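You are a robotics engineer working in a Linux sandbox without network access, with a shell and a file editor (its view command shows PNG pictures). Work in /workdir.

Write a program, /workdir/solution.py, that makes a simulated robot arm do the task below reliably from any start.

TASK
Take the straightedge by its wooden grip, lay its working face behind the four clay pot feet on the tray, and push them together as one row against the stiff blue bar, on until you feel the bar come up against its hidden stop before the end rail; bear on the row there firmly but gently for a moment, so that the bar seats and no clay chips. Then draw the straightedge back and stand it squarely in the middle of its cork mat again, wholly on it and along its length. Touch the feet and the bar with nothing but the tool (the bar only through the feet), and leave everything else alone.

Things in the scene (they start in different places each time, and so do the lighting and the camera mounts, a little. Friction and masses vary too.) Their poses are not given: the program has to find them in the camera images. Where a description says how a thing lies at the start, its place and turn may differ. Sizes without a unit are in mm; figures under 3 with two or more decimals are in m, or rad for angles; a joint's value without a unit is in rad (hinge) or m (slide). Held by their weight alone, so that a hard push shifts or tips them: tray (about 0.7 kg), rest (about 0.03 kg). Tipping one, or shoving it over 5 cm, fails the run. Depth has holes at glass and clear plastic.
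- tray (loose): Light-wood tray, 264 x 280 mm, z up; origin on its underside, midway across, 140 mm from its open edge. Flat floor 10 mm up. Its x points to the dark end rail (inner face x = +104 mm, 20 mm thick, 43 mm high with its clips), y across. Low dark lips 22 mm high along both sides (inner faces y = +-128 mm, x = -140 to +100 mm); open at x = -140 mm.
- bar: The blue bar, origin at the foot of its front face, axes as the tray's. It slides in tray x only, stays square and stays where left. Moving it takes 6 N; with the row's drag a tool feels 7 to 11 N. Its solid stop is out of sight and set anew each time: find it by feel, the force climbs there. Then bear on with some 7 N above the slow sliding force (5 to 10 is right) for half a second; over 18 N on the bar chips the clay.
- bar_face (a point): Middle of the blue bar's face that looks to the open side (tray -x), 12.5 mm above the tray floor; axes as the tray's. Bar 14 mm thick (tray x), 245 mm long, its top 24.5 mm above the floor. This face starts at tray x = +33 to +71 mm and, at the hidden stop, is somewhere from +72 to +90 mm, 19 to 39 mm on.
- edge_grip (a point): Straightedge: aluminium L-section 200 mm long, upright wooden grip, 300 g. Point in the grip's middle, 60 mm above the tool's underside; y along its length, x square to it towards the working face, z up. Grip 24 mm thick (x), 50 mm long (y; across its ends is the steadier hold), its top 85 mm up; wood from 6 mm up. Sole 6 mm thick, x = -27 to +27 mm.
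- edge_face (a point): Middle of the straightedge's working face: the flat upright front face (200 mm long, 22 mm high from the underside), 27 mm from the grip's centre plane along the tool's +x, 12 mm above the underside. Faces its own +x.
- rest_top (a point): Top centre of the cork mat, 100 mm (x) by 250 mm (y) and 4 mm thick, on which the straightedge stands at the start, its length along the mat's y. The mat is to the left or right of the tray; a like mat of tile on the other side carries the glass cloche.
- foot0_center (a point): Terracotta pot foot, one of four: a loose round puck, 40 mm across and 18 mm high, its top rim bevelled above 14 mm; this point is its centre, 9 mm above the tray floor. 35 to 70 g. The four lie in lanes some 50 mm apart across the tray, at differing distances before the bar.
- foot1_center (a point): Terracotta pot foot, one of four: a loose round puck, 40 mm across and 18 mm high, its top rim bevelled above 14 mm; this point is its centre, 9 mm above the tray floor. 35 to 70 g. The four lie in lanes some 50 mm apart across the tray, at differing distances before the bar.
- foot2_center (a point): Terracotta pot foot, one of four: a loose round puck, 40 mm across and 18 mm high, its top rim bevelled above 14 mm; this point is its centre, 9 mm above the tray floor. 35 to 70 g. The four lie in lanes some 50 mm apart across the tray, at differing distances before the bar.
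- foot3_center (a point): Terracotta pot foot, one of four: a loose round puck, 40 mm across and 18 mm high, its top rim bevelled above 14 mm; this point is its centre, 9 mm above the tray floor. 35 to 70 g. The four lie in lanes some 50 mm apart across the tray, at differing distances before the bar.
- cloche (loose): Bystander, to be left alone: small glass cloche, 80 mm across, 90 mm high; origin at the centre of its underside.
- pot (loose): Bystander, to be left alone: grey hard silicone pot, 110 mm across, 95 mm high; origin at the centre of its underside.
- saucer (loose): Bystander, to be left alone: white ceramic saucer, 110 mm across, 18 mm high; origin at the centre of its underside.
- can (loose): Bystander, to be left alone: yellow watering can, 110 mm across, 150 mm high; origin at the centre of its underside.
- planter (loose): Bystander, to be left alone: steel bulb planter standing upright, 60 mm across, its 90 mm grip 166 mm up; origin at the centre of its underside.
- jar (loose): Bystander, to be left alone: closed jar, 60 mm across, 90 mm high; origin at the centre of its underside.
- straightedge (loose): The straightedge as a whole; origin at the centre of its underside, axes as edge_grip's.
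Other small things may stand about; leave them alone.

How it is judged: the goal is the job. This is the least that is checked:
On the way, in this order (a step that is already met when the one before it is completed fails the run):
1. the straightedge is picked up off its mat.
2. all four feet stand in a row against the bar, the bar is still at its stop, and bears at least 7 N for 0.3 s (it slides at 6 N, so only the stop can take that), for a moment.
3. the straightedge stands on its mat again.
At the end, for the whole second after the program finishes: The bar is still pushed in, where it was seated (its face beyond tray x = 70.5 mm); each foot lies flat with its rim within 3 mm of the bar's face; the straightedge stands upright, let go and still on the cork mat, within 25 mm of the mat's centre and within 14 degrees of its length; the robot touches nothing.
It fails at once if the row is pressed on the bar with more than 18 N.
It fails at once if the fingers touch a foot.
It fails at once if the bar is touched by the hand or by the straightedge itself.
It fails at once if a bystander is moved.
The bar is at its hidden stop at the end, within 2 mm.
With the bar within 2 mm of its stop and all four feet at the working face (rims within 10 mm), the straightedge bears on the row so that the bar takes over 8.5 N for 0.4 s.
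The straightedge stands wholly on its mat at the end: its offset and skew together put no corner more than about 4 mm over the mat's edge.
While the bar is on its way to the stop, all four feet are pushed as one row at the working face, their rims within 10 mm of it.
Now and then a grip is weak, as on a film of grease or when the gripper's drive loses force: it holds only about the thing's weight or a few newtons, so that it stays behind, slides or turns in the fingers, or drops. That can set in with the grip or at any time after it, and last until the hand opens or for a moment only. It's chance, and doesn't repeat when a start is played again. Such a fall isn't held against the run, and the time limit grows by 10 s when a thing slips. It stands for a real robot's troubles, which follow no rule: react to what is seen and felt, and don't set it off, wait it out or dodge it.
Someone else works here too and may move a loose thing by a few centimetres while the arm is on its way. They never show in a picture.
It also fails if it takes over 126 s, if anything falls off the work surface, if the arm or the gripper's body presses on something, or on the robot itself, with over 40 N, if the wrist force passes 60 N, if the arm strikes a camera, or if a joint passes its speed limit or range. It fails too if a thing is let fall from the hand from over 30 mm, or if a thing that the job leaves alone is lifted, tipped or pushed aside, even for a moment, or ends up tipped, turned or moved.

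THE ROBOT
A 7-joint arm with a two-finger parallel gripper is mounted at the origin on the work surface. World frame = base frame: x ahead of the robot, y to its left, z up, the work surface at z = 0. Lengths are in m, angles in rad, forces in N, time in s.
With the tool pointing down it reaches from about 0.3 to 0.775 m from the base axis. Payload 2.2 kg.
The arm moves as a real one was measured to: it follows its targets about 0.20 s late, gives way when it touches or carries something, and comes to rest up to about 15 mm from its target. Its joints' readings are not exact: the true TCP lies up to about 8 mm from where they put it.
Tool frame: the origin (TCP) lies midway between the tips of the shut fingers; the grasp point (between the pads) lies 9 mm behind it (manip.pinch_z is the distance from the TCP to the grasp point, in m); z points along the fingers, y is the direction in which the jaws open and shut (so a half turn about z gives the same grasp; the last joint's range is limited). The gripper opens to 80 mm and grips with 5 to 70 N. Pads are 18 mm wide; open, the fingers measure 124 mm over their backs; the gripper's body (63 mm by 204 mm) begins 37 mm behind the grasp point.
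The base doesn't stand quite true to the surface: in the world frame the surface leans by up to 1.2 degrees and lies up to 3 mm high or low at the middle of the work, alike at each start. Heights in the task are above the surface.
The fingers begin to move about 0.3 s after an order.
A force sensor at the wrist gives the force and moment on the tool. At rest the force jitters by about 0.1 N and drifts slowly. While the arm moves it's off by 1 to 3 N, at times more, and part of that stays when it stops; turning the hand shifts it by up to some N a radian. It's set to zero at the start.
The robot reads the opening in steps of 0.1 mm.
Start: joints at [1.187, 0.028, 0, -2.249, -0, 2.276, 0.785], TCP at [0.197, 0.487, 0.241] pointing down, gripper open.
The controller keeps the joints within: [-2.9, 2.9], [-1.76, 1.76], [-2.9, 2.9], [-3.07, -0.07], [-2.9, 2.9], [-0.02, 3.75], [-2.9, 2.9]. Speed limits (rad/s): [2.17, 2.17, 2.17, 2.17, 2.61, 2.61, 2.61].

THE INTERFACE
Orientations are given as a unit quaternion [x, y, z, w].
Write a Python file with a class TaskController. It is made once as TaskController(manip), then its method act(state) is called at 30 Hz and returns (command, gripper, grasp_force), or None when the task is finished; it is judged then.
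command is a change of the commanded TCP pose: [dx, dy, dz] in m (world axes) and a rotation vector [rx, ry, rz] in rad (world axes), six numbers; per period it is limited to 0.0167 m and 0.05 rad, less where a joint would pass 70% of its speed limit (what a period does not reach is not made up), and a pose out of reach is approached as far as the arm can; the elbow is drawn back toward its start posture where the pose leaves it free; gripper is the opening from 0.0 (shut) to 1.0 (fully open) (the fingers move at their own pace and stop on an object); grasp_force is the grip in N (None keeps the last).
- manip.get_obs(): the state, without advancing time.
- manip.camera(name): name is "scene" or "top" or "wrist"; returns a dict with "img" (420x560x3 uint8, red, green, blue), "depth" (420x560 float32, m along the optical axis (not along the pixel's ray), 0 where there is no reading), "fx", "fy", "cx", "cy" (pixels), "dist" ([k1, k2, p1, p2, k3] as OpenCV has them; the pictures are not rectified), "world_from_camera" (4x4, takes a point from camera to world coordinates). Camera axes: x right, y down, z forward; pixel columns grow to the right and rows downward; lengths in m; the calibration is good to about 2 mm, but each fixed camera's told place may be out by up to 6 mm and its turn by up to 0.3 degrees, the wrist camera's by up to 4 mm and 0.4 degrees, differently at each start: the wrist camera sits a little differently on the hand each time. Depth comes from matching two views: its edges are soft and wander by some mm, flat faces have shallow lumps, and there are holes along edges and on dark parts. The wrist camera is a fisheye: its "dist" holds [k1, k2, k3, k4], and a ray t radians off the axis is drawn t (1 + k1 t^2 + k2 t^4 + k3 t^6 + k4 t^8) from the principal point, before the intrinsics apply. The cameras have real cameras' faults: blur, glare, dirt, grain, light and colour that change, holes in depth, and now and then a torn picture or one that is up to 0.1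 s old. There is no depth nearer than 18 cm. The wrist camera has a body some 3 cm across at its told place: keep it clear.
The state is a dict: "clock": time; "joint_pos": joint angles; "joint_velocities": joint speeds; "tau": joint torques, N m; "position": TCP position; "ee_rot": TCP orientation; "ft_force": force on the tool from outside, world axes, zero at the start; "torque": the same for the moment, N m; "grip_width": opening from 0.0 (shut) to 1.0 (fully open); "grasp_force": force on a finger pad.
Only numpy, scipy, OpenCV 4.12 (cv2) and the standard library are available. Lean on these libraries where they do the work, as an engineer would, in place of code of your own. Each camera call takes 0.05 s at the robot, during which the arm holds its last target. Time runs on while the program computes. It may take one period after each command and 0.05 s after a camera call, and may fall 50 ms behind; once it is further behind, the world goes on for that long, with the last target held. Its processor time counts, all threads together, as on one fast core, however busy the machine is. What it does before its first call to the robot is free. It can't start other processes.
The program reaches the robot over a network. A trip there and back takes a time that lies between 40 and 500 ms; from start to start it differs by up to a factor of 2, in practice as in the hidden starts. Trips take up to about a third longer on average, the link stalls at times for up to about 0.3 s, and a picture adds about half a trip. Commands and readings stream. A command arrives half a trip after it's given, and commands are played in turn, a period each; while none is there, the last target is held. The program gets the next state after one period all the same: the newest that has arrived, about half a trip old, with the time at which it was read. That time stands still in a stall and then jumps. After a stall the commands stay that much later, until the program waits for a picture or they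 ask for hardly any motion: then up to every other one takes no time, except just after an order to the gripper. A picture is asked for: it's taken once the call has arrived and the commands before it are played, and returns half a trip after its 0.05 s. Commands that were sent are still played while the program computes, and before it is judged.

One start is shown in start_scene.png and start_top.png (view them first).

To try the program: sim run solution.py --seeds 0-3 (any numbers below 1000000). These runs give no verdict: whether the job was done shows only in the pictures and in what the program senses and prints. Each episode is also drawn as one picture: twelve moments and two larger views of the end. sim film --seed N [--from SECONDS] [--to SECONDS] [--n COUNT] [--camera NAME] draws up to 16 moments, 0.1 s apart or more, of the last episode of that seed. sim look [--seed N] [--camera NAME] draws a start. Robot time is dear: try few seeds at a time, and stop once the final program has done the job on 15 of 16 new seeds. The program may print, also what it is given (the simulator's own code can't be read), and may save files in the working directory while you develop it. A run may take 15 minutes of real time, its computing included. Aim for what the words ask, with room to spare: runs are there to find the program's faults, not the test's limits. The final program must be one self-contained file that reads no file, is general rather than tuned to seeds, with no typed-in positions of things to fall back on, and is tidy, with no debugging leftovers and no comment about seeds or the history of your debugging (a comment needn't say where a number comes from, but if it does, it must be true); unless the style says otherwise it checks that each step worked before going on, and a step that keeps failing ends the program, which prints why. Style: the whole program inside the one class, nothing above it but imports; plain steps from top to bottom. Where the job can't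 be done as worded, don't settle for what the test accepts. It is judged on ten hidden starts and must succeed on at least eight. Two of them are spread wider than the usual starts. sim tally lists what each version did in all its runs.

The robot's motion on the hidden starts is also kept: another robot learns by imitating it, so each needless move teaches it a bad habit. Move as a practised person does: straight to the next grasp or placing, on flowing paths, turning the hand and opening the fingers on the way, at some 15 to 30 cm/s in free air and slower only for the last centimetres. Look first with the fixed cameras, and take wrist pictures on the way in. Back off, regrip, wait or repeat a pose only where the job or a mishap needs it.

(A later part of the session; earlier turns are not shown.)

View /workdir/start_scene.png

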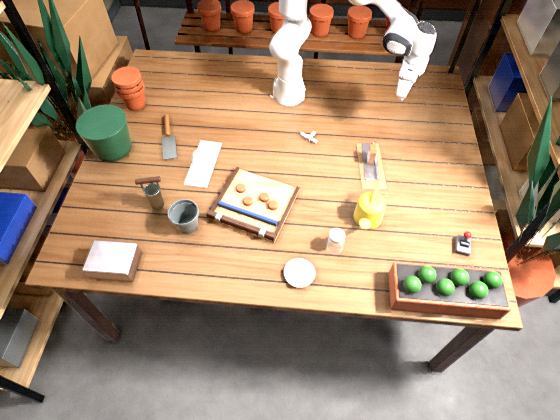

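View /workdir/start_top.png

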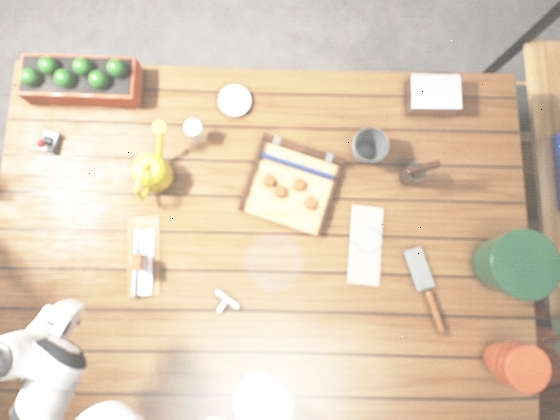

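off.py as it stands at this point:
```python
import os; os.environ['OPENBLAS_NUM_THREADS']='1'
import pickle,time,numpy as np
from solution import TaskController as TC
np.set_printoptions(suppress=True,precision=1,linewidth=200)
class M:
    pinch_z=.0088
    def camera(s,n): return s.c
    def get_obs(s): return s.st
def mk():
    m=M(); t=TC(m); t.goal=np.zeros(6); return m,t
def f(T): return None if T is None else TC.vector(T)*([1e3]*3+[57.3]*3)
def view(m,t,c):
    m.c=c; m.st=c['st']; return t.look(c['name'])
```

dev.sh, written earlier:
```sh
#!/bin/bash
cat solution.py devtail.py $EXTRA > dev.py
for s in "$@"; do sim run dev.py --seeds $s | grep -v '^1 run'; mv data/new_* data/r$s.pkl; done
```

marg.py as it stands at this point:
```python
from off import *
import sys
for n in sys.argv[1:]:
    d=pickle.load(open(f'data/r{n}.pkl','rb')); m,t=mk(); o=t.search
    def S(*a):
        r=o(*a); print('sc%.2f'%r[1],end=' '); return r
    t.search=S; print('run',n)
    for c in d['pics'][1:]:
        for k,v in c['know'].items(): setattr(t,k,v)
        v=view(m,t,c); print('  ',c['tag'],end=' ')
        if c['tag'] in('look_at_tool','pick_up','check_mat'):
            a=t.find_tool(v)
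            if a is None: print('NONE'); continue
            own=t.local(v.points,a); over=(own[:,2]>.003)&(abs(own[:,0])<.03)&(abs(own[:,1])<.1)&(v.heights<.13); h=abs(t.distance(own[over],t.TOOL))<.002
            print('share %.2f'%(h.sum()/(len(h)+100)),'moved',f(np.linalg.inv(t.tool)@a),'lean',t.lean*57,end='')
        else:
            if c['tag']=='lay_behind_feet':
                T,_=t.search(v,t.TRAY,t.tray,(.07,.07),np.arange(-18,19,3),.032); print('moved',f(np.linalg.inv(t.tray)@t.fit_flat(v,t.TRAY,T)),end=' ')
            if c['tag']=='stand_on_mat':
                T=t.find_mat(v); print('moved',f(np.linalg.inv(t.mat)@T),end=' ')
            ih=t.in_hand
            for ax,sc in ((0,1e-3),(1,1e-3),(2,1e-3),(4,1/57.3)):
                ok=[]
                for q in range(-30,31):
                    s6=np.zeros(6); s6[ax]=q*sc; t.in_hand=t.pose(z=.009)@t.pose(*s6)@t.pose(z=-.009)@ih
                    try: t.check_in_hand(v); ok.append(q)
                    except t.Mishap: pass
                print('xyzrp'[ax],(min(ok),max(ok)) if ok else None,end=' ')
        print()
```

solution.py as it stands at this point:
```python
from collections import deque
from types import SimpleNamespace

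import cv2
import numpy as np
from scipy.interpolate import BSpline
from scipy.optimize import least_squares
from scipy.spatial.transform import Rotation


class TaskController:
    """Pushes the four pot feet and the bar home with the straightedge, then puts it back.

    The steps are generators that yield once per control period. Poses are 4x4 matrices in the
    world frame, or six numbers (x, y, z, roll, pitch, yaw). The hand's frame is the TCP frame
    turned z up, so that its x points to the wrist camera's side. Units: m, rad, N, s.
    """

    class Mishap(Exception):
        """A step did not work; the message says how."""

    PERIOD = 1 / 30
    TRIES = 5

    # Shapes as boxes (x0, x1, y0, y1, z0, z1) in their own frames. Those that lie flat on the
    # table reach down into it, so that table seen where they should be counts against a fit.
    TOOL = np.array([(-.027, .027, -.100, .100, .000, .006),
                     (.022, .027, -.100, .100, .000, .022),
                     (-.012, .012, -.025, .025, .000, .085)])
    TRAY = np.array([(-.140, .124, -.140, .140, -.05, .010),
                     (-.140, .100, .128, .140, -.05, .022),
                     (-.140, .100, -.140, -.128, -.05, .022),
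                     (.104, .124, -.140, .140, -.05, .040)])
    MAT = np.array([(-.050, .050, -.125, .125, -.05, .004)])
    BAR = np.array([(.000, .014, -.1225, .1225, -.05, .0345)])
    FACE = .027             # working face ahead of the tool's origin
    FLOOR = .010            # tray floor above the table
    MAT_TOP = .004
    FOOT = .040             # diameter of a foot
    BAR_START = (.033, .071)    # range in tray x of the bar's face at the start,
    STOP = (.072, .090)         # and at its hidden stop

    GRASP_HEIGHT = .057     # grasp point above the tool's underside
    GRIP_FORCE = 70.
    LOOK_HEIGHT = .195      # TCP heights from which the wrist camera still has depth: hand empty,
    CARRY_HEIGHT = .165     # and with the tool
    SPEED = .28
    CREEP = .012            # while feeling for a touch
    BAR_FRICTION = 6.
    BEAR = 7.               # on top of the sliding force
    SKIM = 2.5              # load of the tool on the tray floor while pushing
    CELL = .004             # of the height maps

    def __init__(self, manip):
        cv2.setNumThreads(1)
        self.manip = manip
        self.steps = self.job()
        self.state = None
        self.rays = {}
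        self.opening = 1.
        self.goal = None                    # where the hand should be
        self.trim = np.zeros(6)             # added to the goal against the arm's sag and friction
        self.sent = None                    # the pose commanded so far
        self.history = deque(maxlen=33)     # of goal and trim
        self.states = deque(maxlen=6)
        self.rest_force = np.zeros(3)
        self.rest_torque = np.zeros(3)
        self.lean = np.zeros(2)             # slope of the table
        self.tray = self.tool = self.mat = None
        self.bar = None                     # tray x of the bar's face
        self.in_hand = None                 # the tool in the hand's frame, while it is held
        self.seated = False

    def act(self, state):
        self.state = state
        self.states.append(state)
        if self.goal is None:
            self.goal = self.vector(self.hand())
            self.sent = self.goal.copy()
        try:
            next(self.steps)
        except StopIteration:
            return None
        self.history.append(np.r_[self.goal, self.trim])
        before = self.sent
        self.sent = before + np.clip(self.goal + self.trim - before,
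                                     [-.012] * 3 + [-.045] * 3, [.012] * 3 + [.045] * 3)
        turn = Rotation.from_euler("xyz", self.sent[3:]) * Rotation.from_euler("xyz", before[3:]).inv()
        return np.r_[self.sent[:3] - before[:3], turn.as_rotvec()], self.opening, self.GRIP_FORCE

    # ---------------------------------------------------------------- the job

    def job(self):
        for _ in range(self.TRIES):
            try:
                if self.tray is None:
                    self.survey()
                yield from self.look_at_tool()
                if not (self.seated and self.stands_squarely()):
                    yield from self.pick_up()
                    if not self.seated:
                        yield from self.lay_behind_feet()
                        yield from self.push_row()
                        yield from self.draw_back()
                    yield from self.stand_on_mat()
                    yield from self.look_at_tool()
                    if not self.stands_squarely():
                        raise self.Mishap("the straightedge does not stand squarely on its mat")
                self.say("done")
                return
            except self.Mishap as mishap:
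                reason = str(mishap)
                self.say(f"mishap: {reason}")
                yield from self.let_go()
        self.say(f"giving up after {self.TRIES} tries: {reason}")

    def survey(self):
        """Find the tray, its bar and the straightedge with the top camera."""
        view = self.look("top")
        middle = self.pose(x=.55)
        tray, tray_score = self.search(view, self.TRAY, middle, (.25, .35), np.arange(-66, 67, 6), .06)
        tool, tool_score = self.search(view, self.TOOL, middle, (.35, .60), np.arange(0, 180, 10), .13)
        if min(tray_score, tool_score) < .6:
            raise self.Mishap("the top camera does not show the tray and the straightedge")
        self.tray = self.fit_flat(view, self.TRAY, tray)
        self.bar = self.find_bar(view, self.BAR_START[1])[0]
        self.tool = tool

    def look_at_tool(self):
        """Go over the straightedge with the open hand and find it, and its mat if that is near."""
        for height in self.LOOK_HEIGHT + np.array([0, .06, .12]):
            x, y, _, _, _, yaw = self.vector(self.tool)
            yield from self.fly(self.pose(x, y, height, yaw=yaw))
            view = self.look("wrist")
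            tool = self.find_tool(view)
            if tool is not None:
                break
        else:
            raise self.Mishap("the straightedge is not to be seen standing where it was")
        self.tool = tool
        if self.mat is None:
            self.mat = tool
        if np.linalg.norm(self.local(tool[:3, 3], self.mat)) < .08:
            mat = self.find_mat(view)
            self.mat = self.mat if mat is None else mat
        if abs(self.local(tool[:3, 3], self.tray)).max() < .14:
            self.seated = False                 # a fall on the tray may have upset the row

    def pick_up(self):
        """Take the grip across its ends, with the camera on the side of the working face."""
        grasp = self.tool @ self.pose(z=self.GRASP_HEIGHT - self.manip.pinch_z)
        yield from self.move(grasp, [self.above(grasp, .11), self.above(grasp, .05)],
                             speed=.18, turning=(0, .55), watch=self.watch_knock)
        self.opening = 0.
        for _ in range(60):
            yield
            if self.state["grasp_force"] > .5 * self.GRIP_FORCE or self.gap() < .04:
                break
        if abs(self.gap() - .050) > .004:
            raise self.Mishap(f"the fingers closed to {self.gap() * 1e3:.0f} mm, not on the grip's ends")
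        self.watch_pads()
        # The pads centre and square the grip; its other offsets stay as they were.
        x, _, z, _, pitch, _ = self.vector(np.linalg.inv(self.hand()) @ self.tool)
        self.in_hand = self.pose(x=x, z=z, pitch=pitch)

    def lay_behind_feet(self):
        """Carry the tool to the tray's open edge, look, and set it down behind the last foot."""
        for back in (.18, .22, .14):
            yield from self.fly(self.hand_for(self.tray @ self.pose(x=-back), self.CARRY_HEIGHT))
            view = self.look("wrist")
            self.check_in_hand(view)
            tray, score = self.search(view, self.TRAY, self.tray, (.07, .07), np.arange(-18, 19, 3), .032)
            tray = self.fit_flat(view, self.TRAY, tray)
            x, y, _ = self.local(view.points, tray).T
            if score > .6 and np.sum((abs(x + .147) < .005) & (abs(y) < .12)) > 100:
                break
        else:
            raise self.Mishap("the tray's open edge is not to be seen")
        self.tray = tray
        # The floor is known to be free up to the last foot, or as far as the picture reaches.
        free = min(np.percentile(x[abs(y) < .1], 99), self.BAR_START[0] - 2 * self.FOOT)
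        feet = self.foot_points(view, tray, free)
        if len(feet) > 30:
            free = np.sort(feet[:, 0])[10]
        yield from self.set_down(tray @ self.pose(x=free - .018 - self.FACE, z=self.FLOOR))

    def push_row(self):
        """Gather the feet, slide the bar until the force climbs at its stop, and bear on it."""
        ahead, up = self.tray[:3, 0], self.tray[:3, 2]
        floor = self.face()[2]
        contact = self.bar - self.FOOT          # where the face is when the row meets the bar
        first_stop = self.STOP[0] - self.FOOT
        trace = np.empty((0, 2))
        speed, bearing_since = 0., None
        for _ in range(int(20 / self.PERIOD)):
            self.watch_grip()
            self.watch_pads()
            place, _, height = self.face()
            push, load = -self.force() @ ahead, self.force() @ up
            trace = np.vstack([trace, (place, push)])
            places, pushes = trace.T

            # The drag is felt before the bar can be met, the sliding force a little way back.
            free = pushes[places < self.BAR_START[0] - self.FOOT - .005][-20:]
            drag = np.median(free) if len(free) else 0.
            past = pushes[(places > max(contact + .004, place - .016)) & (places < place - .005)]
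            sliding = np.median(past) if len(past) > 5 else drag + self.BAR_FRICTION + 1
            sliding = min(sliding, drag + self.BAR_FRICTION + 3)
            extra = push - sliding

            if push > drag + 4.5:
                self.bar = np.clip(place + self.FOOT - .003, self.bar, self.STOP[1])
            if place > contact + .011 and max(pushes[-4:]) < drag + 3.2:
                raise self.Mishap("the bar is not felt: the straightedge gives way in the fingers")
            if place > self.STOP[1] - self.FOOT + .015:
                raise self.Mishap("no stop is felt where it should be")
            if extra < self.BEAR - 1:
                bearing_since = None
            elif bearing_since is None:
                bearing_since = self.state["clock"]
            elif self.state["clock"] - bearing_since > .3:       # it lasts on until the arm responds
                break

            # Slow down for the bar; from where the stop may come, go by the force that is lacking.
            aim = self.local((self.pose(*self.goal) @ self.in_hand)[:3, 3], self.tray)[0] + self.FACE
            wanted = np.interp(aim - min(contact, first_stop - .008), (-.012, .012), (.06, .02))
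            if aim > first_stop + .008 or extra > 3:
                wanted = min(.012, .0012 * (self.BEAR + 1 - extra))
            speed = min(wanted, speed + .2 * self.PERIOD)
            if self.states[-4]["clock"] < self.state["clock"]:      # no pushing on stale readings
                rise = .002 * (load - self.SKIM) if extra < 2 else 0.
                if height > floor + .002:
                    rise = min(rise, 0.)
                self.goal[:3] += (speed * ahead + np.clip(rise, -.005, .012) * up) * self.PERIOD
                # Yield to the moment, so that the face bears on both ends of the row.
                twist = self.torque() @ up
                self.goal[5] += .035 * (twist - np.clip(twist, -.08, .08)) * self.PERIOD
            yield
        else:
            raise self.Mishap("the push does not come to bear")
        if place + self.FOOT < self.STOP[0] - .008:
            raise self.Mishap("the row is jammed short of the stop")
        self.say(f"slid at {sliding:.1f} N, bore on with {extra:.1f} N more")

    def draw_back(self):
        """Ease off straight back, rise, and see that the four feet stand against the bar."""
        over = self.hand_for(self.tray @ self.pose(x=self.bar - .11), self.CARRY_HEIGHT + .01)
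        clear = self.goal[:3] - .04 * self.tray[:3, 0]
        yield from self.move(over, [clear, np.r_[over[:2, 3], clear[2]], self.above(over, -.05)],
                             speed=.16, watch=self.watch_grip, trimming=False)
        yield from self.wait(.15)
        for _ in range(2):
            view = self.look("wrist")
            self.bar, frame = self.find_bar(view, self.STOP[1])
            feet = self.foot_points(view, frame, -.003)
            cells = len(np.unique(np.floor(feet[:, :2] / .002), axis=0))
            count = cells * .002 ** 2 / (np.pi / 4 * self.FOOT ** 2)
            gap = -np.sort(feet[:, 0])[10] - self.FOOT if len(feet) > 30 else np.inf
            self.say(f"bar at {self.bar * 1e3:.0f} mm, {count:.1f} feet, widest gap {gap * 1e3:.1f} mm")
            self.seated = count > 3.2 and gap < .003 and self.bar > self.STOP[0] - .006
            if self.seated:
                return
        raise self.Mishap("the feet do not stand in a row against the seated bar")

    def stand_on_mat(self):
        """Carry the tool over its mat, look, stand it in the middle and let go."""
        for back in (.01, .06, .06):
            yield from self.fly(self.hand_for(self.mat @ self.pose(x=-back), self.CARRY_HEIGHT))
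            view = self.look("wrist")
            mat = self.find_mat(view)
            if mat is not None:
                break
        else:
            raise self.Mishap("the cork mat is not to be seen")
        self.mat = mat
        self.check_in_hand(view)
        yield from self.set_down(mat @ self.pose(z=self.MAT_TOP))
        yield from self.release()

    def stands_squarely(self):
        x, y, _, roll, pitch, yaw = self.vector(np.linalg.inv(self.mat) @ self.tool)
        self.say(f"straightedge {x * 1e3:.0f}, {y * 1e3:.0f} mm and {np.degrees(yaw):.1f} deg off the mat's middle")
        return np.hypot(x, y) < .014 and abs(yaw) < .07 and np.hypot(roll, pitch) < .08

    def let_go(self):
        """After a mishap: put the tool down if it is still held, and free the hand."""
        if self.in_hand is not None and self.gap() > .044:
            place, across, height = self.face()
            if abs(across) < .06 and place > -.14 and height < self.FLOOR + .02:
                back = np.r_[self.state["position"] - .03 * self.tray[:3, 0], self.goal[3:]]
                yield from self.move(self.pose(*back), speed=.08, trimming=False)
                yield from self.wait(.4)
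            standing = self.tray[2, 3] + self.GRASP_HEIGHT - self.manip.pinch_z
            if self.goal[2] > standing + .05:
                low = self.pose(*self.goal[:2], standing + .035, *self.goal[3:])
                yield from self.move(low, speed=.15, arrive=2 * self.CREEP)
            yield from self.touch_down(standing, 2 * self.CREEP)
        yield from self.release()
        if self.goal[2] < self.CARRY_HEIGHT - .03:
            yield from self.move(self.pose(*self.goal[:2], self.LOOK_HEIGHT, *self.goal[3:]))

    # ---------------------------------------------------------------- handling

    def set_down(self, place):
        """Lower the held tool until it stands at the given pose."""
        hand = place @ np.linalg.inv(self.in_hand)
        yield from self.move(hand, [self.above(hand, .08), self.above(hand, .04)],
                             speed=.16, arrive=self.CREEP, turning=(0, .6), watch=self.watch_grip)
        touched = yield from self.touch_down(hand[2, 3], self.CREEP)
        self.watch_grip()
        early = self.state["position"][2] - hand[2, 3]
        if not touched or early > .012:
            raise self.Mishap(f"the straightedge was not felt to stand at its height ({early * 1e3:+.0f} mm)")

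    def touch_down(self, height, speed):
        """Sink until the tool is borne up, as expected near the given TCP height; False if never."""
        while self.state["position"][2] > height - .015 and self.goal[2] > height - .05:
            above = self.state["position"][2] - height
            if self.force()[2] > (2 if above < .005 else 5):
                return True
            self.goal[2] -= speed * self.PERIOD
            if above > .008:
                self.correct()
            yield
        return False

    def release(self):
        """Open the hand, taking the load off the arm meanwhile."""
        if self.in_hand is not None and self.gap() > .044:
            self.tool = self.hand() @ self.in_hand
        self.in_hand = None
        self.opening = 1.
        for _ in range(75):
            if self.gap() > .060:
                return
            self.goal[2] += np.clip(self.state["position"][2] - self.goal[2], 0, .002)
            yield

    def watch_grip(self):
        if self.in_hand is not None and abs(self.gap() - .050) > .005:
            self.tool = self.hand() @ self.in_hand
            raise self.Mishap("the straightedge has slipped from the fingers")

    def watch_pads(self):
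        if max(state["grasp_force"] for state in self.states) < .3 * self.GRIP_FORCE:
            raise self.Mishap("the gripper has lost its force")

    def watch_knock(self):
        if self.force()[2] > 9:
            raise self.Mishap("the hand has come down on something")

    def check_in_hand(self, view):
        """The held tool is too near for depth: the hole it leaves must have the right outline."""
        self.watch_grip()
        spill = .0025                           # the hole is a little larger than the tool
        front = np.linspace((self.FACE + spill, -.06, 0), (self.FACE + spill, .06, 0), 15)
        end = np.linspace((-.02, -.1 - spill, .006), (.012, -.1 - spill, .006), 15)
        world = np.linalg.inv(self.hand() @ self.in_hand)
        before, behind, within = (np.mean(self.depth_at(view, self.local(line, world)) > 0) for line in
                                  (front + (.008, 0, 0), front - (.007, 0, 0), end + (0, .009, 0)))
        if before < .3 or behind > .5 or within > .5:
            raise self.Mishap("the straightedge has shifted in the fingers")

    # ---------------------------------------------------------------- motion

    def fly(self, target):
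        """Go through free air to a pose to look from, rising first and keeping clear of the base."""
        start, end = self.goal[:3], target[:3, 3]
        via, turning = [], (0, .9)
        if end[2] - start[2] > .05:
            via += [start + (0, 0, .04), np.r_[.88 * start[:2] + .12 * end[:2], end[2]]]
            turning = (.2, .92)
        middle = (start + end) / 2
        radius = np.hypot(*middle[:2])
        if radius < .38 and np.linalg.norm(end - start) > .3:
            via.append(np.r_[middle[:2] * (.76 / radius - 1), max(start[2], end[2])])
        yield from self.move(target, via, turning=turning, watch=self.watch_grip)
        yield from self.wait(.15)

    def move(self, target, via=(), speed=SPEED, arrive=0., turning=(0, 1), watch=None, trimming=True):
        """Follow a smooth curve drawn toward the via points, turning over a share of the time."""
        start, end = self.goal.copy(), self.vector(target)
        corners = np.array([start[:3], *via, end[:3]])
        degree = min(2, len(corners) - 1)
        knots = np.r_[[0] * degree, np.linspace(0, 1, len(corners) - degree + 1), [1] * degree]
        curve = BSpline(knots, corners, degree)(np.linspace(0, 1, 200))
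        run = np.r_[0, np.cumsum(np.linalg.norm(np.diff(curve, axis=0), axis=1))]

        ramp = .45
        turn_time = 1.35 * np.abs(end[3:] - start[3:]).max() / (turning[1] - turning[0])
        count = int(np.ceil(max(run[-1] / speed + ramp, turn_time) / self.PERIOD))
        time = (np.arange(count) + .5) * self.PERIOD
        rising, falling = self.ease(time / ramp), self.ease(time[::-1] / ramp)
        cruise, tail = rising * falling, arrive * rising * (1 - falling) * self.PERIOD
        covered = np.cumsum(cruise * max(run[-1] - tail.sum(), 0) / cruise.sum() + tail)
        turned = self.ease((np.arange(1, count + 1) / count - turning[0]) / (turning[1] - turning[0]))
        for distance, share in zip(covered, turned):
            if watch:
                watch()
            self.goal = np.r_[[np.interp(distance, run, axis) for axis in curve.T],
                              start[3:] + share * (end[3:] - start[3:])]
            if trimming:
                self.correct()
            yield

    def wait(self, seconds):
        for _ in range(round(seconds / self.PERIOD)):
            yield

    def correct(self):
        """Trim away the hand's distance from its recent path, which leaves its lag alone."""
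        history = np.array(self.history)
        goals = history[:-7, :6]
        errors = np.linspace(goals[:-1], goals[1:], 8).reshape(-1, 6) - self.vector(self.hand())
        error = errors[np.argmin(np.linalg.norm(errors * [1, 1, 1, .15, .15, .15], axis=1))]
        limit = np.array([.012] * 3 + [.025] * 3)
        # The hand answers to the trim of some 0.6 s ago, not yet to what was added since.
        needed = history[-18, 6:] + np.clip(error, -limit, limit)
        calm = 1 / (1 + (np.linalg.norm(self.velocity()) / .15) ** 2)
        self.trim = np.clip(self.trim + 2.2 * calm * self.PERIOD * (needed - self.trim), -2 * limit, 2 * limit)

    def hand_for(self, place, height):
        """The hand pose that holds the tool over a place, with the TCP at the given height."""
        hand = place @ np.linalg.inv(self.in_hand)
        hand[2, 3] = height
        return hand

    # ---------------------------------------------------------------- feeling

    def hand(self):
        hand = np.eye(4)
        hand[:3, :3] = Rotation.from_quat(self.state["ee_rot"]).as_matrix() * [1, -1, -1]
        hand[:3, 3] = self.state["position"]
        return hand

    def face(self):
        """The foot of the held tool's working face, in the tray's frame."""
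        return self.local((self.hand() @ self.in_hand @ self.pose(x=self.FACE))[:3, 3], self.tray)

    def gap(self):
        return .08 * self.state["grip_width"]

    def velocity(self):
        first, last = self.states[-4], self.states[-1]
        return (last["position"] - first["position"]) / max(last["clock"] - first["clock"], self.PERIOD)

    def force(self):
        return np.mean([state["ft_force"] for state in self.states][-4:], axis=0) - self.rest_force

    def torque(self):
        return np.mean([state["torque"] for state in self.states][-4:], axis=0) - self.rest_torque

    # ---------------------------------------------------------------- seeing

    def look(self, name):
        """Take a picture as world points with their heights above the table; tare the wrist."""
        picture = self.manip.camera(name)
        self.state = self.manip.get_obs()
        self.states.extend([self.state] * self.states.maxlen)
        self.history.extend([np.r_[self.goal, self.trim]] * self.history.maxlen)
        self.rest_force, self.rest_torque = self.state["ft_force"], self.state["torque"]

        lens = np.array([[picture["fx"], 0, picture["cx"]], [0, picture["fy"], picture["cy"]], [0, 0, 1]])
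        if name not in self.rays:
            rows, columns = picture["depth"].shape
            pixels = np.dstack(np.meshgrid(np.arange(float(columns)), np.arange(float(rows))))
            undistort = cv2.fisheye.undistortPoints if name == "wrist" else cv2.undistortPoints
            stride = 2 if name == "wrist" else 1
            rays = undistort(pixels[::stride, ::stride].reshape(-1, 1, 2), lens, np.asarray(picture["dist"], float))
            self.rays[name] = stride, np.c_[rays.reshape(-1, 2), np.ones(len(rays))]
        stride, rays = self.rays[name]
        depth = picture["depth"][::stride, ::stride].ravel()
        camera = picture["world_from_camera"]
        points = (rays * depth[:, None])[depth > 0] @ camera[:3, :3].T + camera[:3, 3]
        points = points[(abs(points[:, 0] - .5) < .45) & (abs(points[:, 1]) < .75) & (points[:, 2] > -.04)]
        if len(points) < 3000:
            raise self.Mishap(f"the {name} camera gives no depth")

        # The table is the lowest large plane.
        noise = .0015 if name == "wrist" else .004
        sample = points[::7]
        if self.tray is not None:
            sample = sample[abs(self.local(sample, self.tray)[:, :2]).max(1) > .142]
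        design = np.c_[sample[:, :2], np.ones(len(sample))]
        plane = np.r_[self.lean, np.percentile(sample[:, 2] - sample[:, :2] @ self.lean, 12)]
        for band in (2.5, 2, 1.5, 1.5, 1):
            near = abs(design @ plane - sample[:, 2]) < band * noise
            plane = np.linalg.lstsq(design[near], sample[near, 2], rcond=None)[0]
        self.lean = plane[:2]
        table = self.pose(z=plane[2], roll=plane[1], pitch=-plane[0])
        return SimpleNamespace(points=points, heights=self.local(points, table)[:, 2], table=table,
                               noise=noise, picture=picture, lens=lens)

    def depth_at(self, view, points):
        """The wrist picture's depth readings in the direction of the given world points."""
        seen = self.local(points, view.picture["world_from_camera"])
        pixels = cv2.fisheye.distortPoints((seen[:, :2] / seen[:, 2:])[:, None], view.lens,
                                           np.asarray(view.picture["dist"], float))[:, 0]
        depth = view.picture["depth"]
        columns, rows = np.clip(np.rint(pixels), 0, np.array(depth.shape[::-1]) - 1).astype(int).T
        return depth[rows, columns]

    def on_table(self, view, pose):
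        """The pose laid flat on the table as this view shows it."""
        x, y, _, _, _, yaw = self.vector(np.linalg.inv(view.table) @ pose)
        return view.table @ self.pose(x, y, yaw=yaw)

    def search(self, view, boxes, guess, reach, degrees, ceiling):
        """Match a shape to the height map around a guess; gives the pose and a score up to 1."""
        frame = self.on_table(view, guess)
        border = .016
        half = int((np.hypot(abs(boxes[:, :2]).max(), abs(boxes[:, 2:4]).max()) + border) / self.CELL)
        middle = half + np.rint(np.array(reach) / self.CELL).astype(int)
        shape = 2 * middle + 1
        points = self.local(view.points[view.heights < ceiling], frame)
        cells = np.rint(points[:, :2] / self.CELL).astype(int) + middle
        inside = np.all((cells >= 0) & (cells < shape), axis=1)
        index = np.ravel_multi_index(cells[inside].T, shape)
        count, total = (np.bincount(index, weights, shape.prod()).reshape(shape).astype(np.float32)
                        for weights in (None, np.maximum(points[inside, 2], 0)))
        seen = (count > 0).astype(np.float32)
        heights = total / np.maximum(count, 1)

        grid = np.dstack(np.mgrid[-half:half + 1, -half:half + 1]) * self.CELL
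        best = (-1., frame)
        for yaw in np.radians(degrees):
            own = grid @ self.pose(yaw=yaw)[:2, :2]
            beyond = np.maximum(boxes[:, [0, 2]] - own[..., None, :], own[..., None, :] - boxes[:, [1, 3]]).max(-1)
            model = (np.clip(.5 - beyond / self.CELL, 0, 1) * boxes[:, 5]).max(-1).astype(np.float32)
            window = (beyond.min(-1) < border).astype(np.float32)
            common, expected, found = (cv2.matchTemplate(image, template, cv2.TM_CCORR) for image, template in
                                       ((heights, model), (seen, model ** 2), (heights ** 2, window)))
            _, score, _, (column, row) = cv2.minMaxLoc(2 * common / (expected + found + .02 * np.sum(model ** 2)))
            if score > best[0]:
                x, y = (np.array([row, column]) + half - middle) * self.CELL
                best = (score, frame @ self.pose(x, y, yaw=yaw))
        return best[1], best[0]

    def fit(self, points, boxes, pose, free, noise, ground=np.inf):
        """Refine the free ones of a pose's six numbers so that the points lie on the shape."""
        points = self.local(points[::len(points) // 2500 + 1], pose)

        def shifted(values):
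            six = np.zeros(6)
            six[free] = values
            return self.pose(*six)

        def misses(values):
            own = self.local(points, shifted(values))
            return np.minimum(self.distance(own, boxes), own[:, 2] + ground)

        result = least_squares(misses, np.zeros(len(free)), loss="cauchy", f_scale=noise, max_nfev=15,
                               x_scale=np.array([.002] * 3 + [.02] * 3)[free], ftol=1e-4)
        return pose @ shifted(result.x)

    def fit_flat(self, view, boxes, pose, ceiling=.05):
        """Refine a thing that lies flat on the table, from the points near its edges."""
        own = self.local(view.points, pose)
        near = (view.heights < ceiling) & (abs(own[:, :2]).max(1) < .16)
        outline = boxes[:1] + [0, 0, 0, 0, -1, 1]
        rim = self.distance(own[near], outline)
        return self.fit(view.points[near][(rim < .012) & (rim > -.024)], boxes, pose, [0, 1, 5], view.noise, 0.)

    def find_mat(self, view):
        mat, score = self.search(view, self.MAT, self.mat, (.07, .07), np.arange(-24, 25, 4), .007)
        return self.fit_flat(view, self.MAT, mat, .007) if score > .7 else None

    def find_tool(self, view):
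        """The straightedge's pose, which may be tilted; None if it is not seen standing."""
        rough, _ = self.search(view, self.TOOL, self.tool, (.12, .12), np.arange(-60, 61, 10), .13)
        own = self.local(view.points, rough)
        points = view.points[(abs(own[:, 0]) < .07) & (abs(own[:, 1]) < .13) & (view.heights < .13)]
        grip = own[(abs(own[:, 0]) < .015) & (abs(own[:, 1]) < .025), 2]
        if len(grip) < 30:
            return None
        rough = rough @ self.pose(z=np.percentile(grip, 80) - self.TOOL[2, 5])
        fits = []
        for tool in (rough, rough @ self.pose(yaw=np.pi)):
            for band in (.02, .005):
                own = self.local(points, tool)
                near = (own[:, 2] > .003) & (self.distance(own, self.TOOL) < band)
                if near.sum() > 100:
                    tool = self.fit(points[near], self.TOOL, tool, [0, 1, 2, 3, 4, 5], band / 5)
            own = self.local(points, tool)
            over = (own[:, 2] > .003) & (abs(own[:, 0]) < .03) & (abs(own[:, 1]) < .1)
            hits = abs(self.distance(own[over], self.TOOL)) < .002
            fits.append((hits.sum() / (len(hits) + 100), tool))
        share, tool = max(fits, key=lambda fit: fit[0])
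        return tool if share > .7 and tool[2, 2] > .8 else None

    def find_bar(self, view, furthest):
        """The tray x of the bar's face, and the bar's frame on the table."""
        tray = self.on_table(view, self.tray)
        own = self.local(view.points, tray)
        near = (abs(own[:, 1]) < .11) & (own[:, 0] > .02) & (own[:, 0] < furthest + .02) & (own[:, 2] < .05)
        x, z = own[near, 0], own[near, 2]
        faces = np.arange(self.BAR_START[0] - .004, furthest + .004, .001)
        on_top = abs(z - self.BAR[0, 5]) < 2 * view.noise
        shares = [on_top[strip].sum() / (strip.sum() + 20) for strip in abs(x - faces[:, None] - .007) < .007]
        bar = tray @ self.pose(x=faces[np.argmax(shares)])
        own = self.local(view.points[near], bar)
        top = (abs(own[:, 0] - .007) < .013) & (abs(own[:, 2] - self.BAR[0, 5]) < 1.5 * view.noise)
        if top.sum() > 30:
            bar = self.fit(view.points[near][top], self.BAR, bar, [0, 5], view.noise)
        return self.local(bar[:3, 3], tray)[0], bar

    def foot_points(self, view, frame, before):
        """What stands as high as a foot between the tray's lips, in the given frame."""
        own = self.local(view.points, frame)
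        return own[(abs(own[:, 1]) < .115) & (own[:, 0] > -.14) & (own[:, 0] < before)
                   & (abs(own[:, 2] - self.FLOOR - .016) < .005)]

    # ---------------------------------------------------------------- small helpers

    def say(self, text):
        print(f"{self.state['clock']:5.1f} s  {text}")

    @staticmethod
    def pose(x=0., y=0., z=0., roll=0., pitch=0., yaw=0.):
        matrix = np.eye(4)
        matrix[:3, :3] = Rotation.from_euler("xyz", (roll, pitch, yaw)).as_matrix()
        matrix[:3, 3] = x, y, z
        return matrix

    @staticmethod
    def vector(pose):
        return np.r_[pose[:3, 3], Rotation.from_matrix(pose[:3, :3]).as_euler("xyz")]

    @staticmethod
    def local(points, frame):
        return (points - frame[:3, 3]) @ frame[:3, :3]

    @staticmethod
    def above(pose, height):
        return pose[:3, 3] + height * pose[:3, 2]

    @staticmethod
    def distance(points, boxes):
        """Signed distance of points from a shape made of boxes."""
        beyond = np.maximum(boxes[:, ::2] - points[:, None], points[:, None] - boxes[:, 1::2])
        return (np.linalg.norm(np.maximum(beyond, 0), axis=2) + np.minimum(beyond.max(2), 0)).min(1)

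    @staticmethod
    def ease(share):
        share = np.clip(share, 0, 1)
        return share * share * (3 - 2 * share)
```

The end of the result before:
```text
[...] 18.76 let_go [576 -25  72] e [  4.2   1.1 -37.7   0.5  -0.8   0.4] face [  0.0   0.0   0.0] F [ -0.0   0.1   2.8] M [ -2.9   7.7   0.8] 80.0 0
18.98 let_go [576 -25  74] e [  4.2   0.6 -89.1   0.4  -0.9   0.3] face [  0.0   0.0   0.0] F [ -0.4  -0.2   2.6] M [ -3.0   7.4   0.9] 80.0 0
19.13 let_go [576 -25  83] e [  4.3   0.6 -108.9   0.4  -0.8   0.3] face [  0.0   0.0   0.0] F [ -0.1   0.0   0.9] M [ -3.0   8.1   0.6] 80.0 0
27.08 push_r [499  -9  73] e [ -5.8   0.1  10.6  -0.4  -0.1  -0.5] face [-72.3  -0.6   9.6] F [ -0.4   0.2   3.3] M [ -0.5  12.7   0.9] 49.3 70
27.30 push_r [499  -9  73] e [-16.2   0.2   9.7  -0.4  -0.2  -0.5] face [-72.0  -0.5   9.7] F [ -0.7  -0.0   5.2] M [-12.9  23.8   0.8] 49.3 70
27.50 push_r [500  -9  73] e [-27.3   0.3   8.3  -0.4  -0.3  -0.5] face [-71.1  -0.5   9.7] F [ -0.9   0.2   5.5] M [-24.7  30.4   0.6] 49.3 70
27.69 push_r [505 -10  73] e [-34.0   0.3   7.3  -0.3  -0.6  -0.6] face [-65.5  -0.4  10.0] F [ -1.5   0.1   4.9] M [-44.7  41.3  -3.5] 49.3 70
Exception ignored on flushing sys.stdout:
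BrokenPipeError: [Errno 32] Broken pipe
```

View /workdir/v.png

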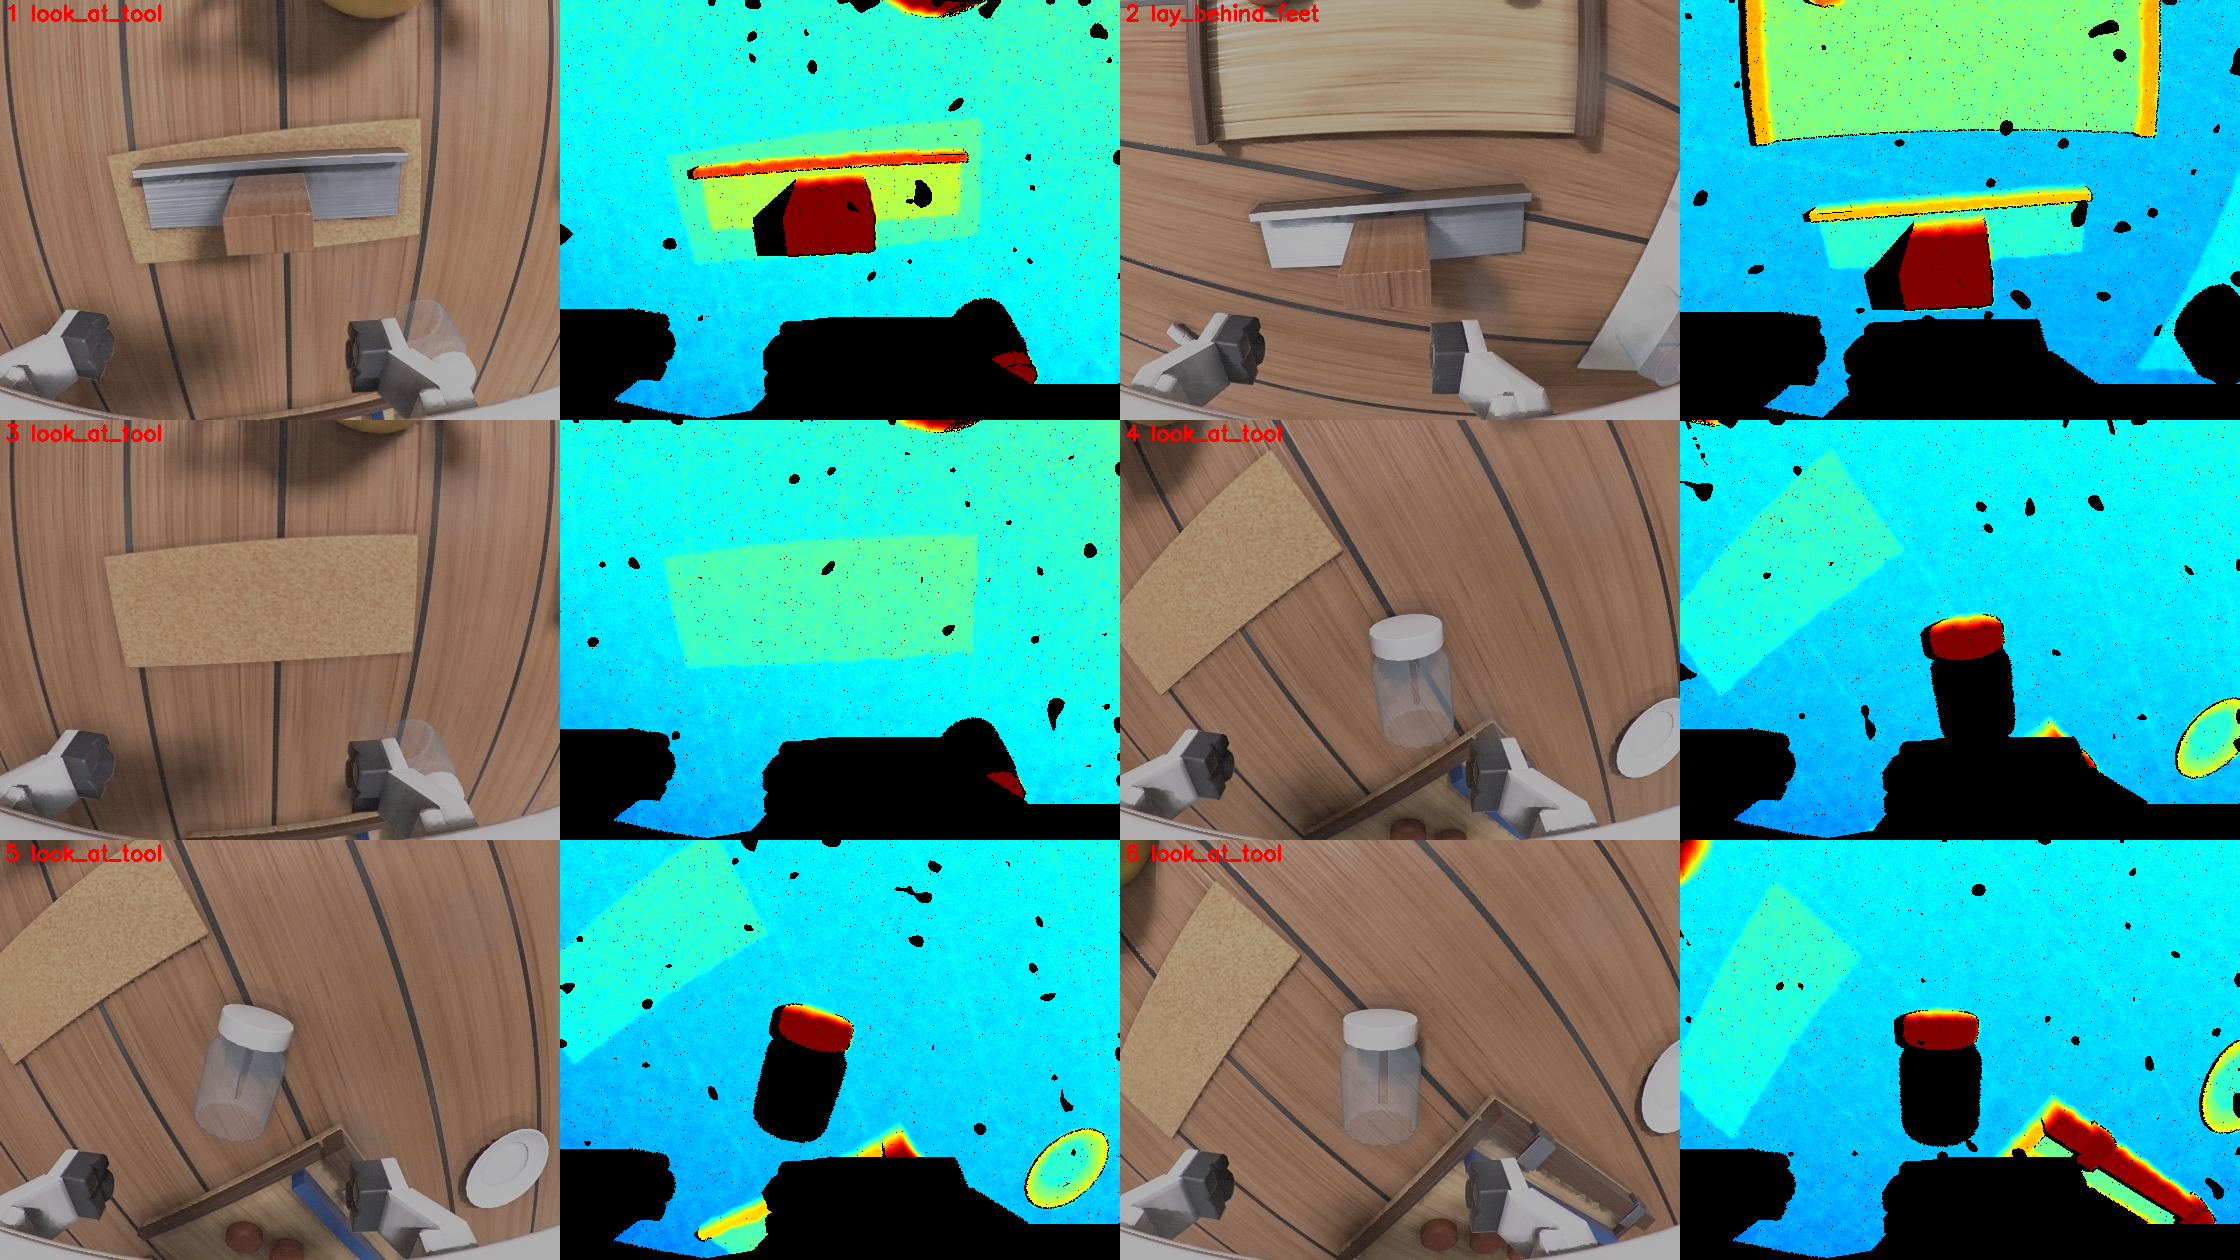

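```bash
cd /workdir; python3 - <<'E'
s=open('solution.py').read()
def rep(a,b):
    global s
    assert s.count(a)==1,(s.count(a),a); s=s.replace(a,b)
def between(a,b,new):
    global s
    i=s.index(a); j=s.index(b,i); s=s[:i]+new+s[j:]
rep("""            self.sent = self.goal.copy()
        try:""","""            self.sent = self.goal.copy()
        if self.holding():
            self.tool = self.hand() @ self.in_hand
        try:""")
rep("""        if self.in_hand is not None and self.gap() > .044:
            self.tool = self.hand() @ self.in_hand
        self.in_hand = None""","""        self.in_hand = None""")
between("    def watch_grip(self):","    def watch_pads",'''    def holding(self):
        return self.in_hand is not None and abs(self.gap() - .050) < .005

    def watch_grip(self):
        if self.in_hand is not None and not self.holding():
            raise self.Mishap("the straightedge has slipped from the fingers")

''')
between("    def let_go(self):","    # ---------------------------------------------------------------- handling",'''    def let_go(self):
        """After a mishap: put the tool down if it is still held, and free the hand."""
        with suppress(self.Mishap):             # it may yet drop out on the way
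            if self.holding():
                place, across, height = self.face()
                if abs(across) < .06 and place > -.14 and height < self.FLOOR + .02:
                    back = np.r_[self.state["position"] - .025 * self.tray[:3, 0], self.goal[3:]]
                    yield from self.move(self.pose(*back), speed=.15, watch=self.watch_grip, trimming=False)
                    yield from self.wait(.5)
                standing = self.tray[2, 3] + self.GRASP_HEIGHT - self.manip.pinch_z
                if self.goal[2] > standing + .05:
                    low = self.pose(*self.goal[:2], standing + .035, *self.goal[3:])
                    yield from self.move(low, speed=.15, arrive=2 * self.CREEP, watch=self.watch_grip)
                yield from self.touch_down(standing, 2 * self.CREEP)
        yield from self.release()
        if self.goal[2] < self.CARRY_HEIGHT - .03:
            yield from self.move(self.pose(*self.goal[:2], self.LOOK_HEIGHT, *self.goal[3:]))

''')
rep("from types import","from contextlib import suppress\nfrom types import")
rep("""            above = self.state["position"][2] - height
""","""            self.watch_grip()
            above = self.state["position"][2] - height
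""")
rep("""self.CREEP)
        self.watch_grip()
""","""self.CREEP)
""")
between("        spill = .0025","        if before <",'''        front = np.linspace((self.FACE, -.06, 0), (self.FACE, .06, 0), 15)
        end = np.linspace((-.02, -.1, .006), (.012, -.1, .006), 15)
        world = np.linalg.inv(self.hand() @ self.in_hand)
        before, behind, within = (np.mean(self.depth_at(view, self.local(line, world)) > 0) for line in
                                  (front + (.0115, 0, 0), front - (.006, 0, 0), end + (0, .011, 0)))
''')
rep("for back in (.01, .06, .06):","for back in (.0, .06, .06):")
rep("place > contact + .011","place > contact + .008")
between("    def find_tool(self, view):","    def find_bar",'''    def find_tool(self, view, reach):
        """The straightedge's pose, which may be tilted; None if it is not seen standing."""
        rough, _ = self.search(view, self.TOOL, self.tool, (reach, reach), np.arange(-60, 61, 10), .13)
        own = self.local(view.points, rough)
        points = view.points[(abs(own[:, 0]) < .08) & (abs(own[:, 1]) < .14) & (view.heights < .13)]
        grip = own[(abs(own[:, 0]) < .015) & (abs(own[:, 1]) < .025), 2]
        if len(grip) < 30:
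            return None
        top = rough @ self.pose(z=np.percentile(grip, 80))
        for pitch, yaw in product((0, .4, -.4), (0, np.pi)):
            tool = top @ self.pose(pitch=pitch, yaw=yaw) @ self.pose(z=-self.TOOL[2, 5])
            for band in (.02, .01, .004):
                own = self.local(points, tool)
                near = (own[:, 2] > .003) & (self.distance(own, self.TOOL) < band)
                if near.sum() > 100:
                    tool = self.fit(points[near], self.TOOL, tool, [0, 1, 2, 3, 4, 5], band / 4)
            # Little may lie off the shape, and the grip's top and both wings of the face must show.
            own = self.local(points, tool)
            own = own[(own[:, 2] > .003) & (abs(own[:, 0]) < .03) & (abs(own[:, 1]) < .1)]
            _, y, z = own[abs(self.distance(own, self.TOOL)) < .002].T
            parts = (z > .08, (z > .015) & (y > .05), (z > .015) & (y < -.05))
            if len(z) > .85 * len(own) and min(part.sum() for part in parts) > 30 and tool[2, 2] > .8:
                return tool
        return None

''')
rep("from types import","from itertools import product\nfrom types import")
rep("""        for height in self.LOOK_HEIGHT + np.array([0, .06, .12]):
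            x, y, _, _, _, yaw = self.vector(self.tool)
            yield from self.fly(self.pose(x, y, height, yaw=yaw))
            view = self.look("wrist")
            tool = self.find_tool(view)
""","""        for wider in (0, .05, .12):
            x, y, _, _, _, yaw = self.vector(self.tool)
            yield from self.fly(self.pose(x, y, self.LOOK_HEIGHT + wider, yaw=yaw))
            view = self.look("wrist")
            tool = self.find_tool(view, .09 + wider)
""")
rep("""            self.seated = False                 # a fall on the tray may have upset the row
""","""            self.seated = False                 # a fall on the tray may have upset the row
            self.find_bar(view, self.STOP[1])
""")
rep("self.bar = self.find_bar(view, self.BAR_START[1])[0]","""if self.find_bar(view, self.BAR_START[1]) is None:
            raise self.Mishap("the top camera does not show the bar")""")
rep("""        self.tray = self.fit_flat(view, self.TRAY, tray)
        if self""","""        self.tray = self.fit_flat(view, self.TRAY, tray)
        if self""")
rep("if self.tray is None:\n                    self.survey()","if self.tool is None:\n                    self.survey()")
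rep("""            self.bar, frame = self.find_bar(view, self.STOP[1])
            feet = self.foot_points(view, frame, -.003)
""","""            bar = self.find_bar(view, self.STOP[1])
            if bar is None:
                continue
            feet = self.foot_points(view, bar, -.003)
""")
rep('''"""The tray x of the bar's face, and the bar's frame on the table."""''','''"""Note the tray x of the bar's face and give its frame on the table; None if not seen."""''')
rep("""        bar = tray @ self.pose(x=faces[np.argmax(shares)])
""","""        if max(shares) < .4:
            return None
        bar = tray @ self.pose(x=faces[np.argmax(shares)])
""")
rep("        return self.local(bar[:3, 3], tray)[0], bar","        self.bar = self.local(bar[:3, 3], tray)[0]\n        return bar")
open('solution.py','w').write(s)
E
sed -i 's/t.find_tool(v)/t.find_tool(v,.09)/' marg.py
cat > t3.py <<'E'
from off import *
import glob,copy
# every recorded tool picture, bar shares, and synthetic tilts of the tool's points
for n in (0,5,2,3,6,7,8,9,10,11,12,13,14,15):
    d=pickle.load(open(f'data/r{n}.pkl','rb')); m,t=mk(); out=[]
    c=d['pics'][0]; v=view(m,t,c); t.survey(); own=t.local(v.points,t.on_table(v,t.tray)); k=(abs(own[:,1])<.11)&(abs(own[:,0]-t.bar-.007)<.007); out.append('barshare %.2f'%((abs(own[k,2]-.0345)<.008).sum()/(k.sum()+20)))
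    for c in d['pics'][1:]:
        if c['tag'] not in('look_at_tool','pick_up','check_mat'): continue
        for k,v in c['know'].items(): setattr(t,k,v)
        v=view(m,t,c); t0=time.time(); a=t.find_tool(v,.09); dt=time.time()-t0
        if a is None: out.append('NONE %.2fs'%dt); continue
        own=t.local(v.points,a); own=own[(own[:,2]>.003)&(abs(own[:,0])<.03)&(abs(own[:,1])<.1)]; _,y,z=own[abs(t.distance(own,t.TOOL))<.002].T
        out.append('%.2f %d %d %d %.2fs'%(len(z)/len(own),(z>.08).sum(),((z>.015)&(y>.05)).sum(),((z>.015)&(y<-.05)).sum(),dt))
    print(n,out)
d=pickle.load(open('data/r9.pkl','rb')); m,t=mk(); c=d['pics'][1]
for k,v in c['know'].items(): setattr(t,k,v)
v=view(m,t,c); a=t.find_tool(v,.09); own=t.local(v.points,a); k=t.distance(own,t.TOOL)<.004; k&=own[:,2]>.002
for r,p,y in ((0,0,180),(8,0,20),(13,0,-30),(0,15,10),(0,-15,0),(0,28,0),(0,-28,15),(8,20,40),(-8,-20,-40)):
    w=copy.copy(v); w.points=v.points.copy(); T=a@t.pose(.03,-.02,.015,*np.radians([r,p,y])); w.points[k]=own[k]@T[:3,:3].T+T[:3,3]; w.heights=t.local(w.points,w.table)[:,2]
    b=t.find_tool(w,.09); print((r,p,y),None if b is None else f(np.linalg.inv(T)@b))
E
python3 t3.py
```

```text
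0 ['barshare 0.63', '0.98 796 116 132 0.12s', '0.98 842 133 153 0.11s']
5 ['barshare 0.54', '0.98 938 139 153 0.11s', '0.98 772 132 149 0.11s']
2 ['barshare 0.54', '0.98 813 153 144 0.12s', '0.98 801 130 139 0.11s']
3 ['barshare 0.55', '0.98 841 134 140 0.11s', '0.98 796 125 129 0.10s']
6 ['barshare 0.55', '0.98 950 148 173 0.14s', '0.98 828 150 141 0.13s']
7 ['barshare 0.60', '0.98 853 120 151 0.13s', '0.98 807 135 135 0.11s']
8 ['barshare 0.65', '0.98 879 143 167 0.14s', '0.99 791 136 147 0.11s']
9 ['barshare 0.56', '0.98 954 142 149 0.15s', '0.98 796 131 157 0.12s']
10 ['barshare 0.60', '0.98 808 136 142 0.13s', '0.98 820 114 135 0.11s']
11 ['barshare 0.49', '0.98 839 154 149 0.16s', '0.98 702 131 126 0.11s']
12 ['barshare 0.57', '0.98 749 131 148 0.11s', '0.99 782 114 130 0.11s']
13 ['barshare 0.63', '0.99 811 144 141 0.11s', '0.98 826 122 135 0.10s']
14 ['barshare 0.60', '0.98 886 153 141 0.13s', 'NONE 0.78s', 'NONE 0.95s', 'NONE 0.96s', 'NONE 1.02s']
15 ['barshare 0.54', '0.98 915 135 148 0.12s', '0.98 869 129 149 0.12s', '0.98 795 133 162 0.10s']
(0, 0, 180) [ 0.1  1.1  0.  -0.  -0.1  0. ]
(8, 0, 20) [ 0.1  1.1 -0.  -0.  -0.1 -0.1]
(13, 0, -30) [ 0.1 -1.3  0.  -0.  -0.1 -0. ]
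(0, 15, 10) [ 0.1  1.1  0.  -0.  -0.1  0. ]
(0, -15, 0) [ 0.1  1.   0.  -0.  -0.1  0. ]
(0, 28, 0) [ 0.   1.3  0.  -0.  -0.   0. ]
(0, -28, 15) [-0.   1.3 -0.   0.   0.   0. ]
(8, 20, 40) [-0.   0.4 -0.   0.   0.   0. ]
(-8, -20, -40) [ 0.   1.8  0.  -0.  -0.   0.1]
```

```bash
cd /workdir; python3 - <<'E'
s=open('solution.py').read()
def rep(a,b):
    global s
    assert s.count(a)==1,(s.count(a),a); s=s.replace(a,b)
rep("max(shares) < .4","max(shares) < .25")
rep("""        if abs(self.local(tool[:3, 3], self.tray)).max() < .14:
            self.seated = False                 # a fall on the tray may have upset the row
""","""        if self.pushed and abs(self.local(tool[:3, 3], self.tray)).max() < .14:
            self.seated = False                 # a mishap on the tray may have upset the row
""")
rep("        self.seated = False\n\n","        self.pushed = self.seated = False\n\n")
rep("        speed, bearing_since = 0., None\n","        speed, bearing_since = 0., None\n        self.pushed = True\n")
open('solution.py','w').write(s)
E
cat > injA.py <<'E'
def _inj(s,r):
    s.k=getattr(s,'k',{}); c,o,f=r
    if s.in_hand is not None:
        y=abs(s.face()[1])
        if s.tag=='lay_behind_feet' and y<.35 and 'a' not in s.k: s.k['a']=8
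        if s.tag=='stand_on_mat' and 'b' not in s.k: s.k['b']=8
    for k in s.k:
        if s.k[k]>0: s.k[k]-=1; o=.68
    return c,o,f
TaskController.inject=_inj
E
cat > injC.py <<'E'
def _inj(s,r):
    # stays behind at the lift; later weak for a moment while bearing
    s.k=getattr(s,'k',{}); c,o,f=r
    if s.tag=='lay_behind_feet' and 'a' not in s.k: s.k['a']=22
    if s.tag=='push_row' and np.linalg.norm(s.force()[:2])>10 and 'b' not in s.k: s.k['b']=12
    if s.k.get('a',0)>0: s.k['a']-=1; o=.632
    if s.k.get('b',0)>0: s.k['b']-=1; f=5.
    return c,o,f
TaskController.inject=_inj
TaskController.watch_pads=lambda s: None
E
EXTRA=injA.py ./dev.sh 14;  EXTRA=injC.py ./dev.sh 16
```

```text
seed 14: ran (66.35 s, 1.26 s of it while the program computed)
  peaks (forces smoothed over 0.04 s; joint_speed as a share of its limit): {'wrist_N': 15.25, 'joint_speed': 0.42}
  printed:
      8.4 s  mishap: the straightedge has slipped from the fingers
     26.4 s  slid at 7.6 N, bore on with 6.5 N more
     28.7 s  bar at 90 mm, 3.7 feet, widest gap -1.3 mm
     30.0 s  mishap: the straightedge has slipped from the fingers
     37.4 s  mishap: the straightedge has slipped from the fingers
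     54.5 s  slid at 7.9 N, bore on with 6.6 N more
     56.8 s  bar at 90 mm, 3.7 feet, widest gap -1.5 mm
     64.6 s  straightedge -2, -5 mm and 0.3 deg off the mat's middle
     64.6 s  done
seed 14 drawn, picture: /workdir/pics/film_24_14.png
seed 16: ran (55.12 s, 1.13 s of it while the program computed)
  peaks (forces smoothed over 0.04 s; joint_speed as a share of its limit): {'wrist_N': 15.26, 'joint_speed': 0.49}
  printed:
      8.8 s  mishap: the straightedge has slipped from the fingers
     26.3 s  mishap: the bar is not felt: the straightedge gives way in the fingers
     43.6 s  slid at 6.9 N, bore on with 6.5 N more
     45.9 s  bar at 78 mm, 3.8 feet, widest gap -1.6 mm
     53.5 s  straightedge -4, -2 mm and 0.6 deg off the mat's middle
     53.5 s  done
seed 16 drawn, picture: /workdir/pics/film_25_16.png
```

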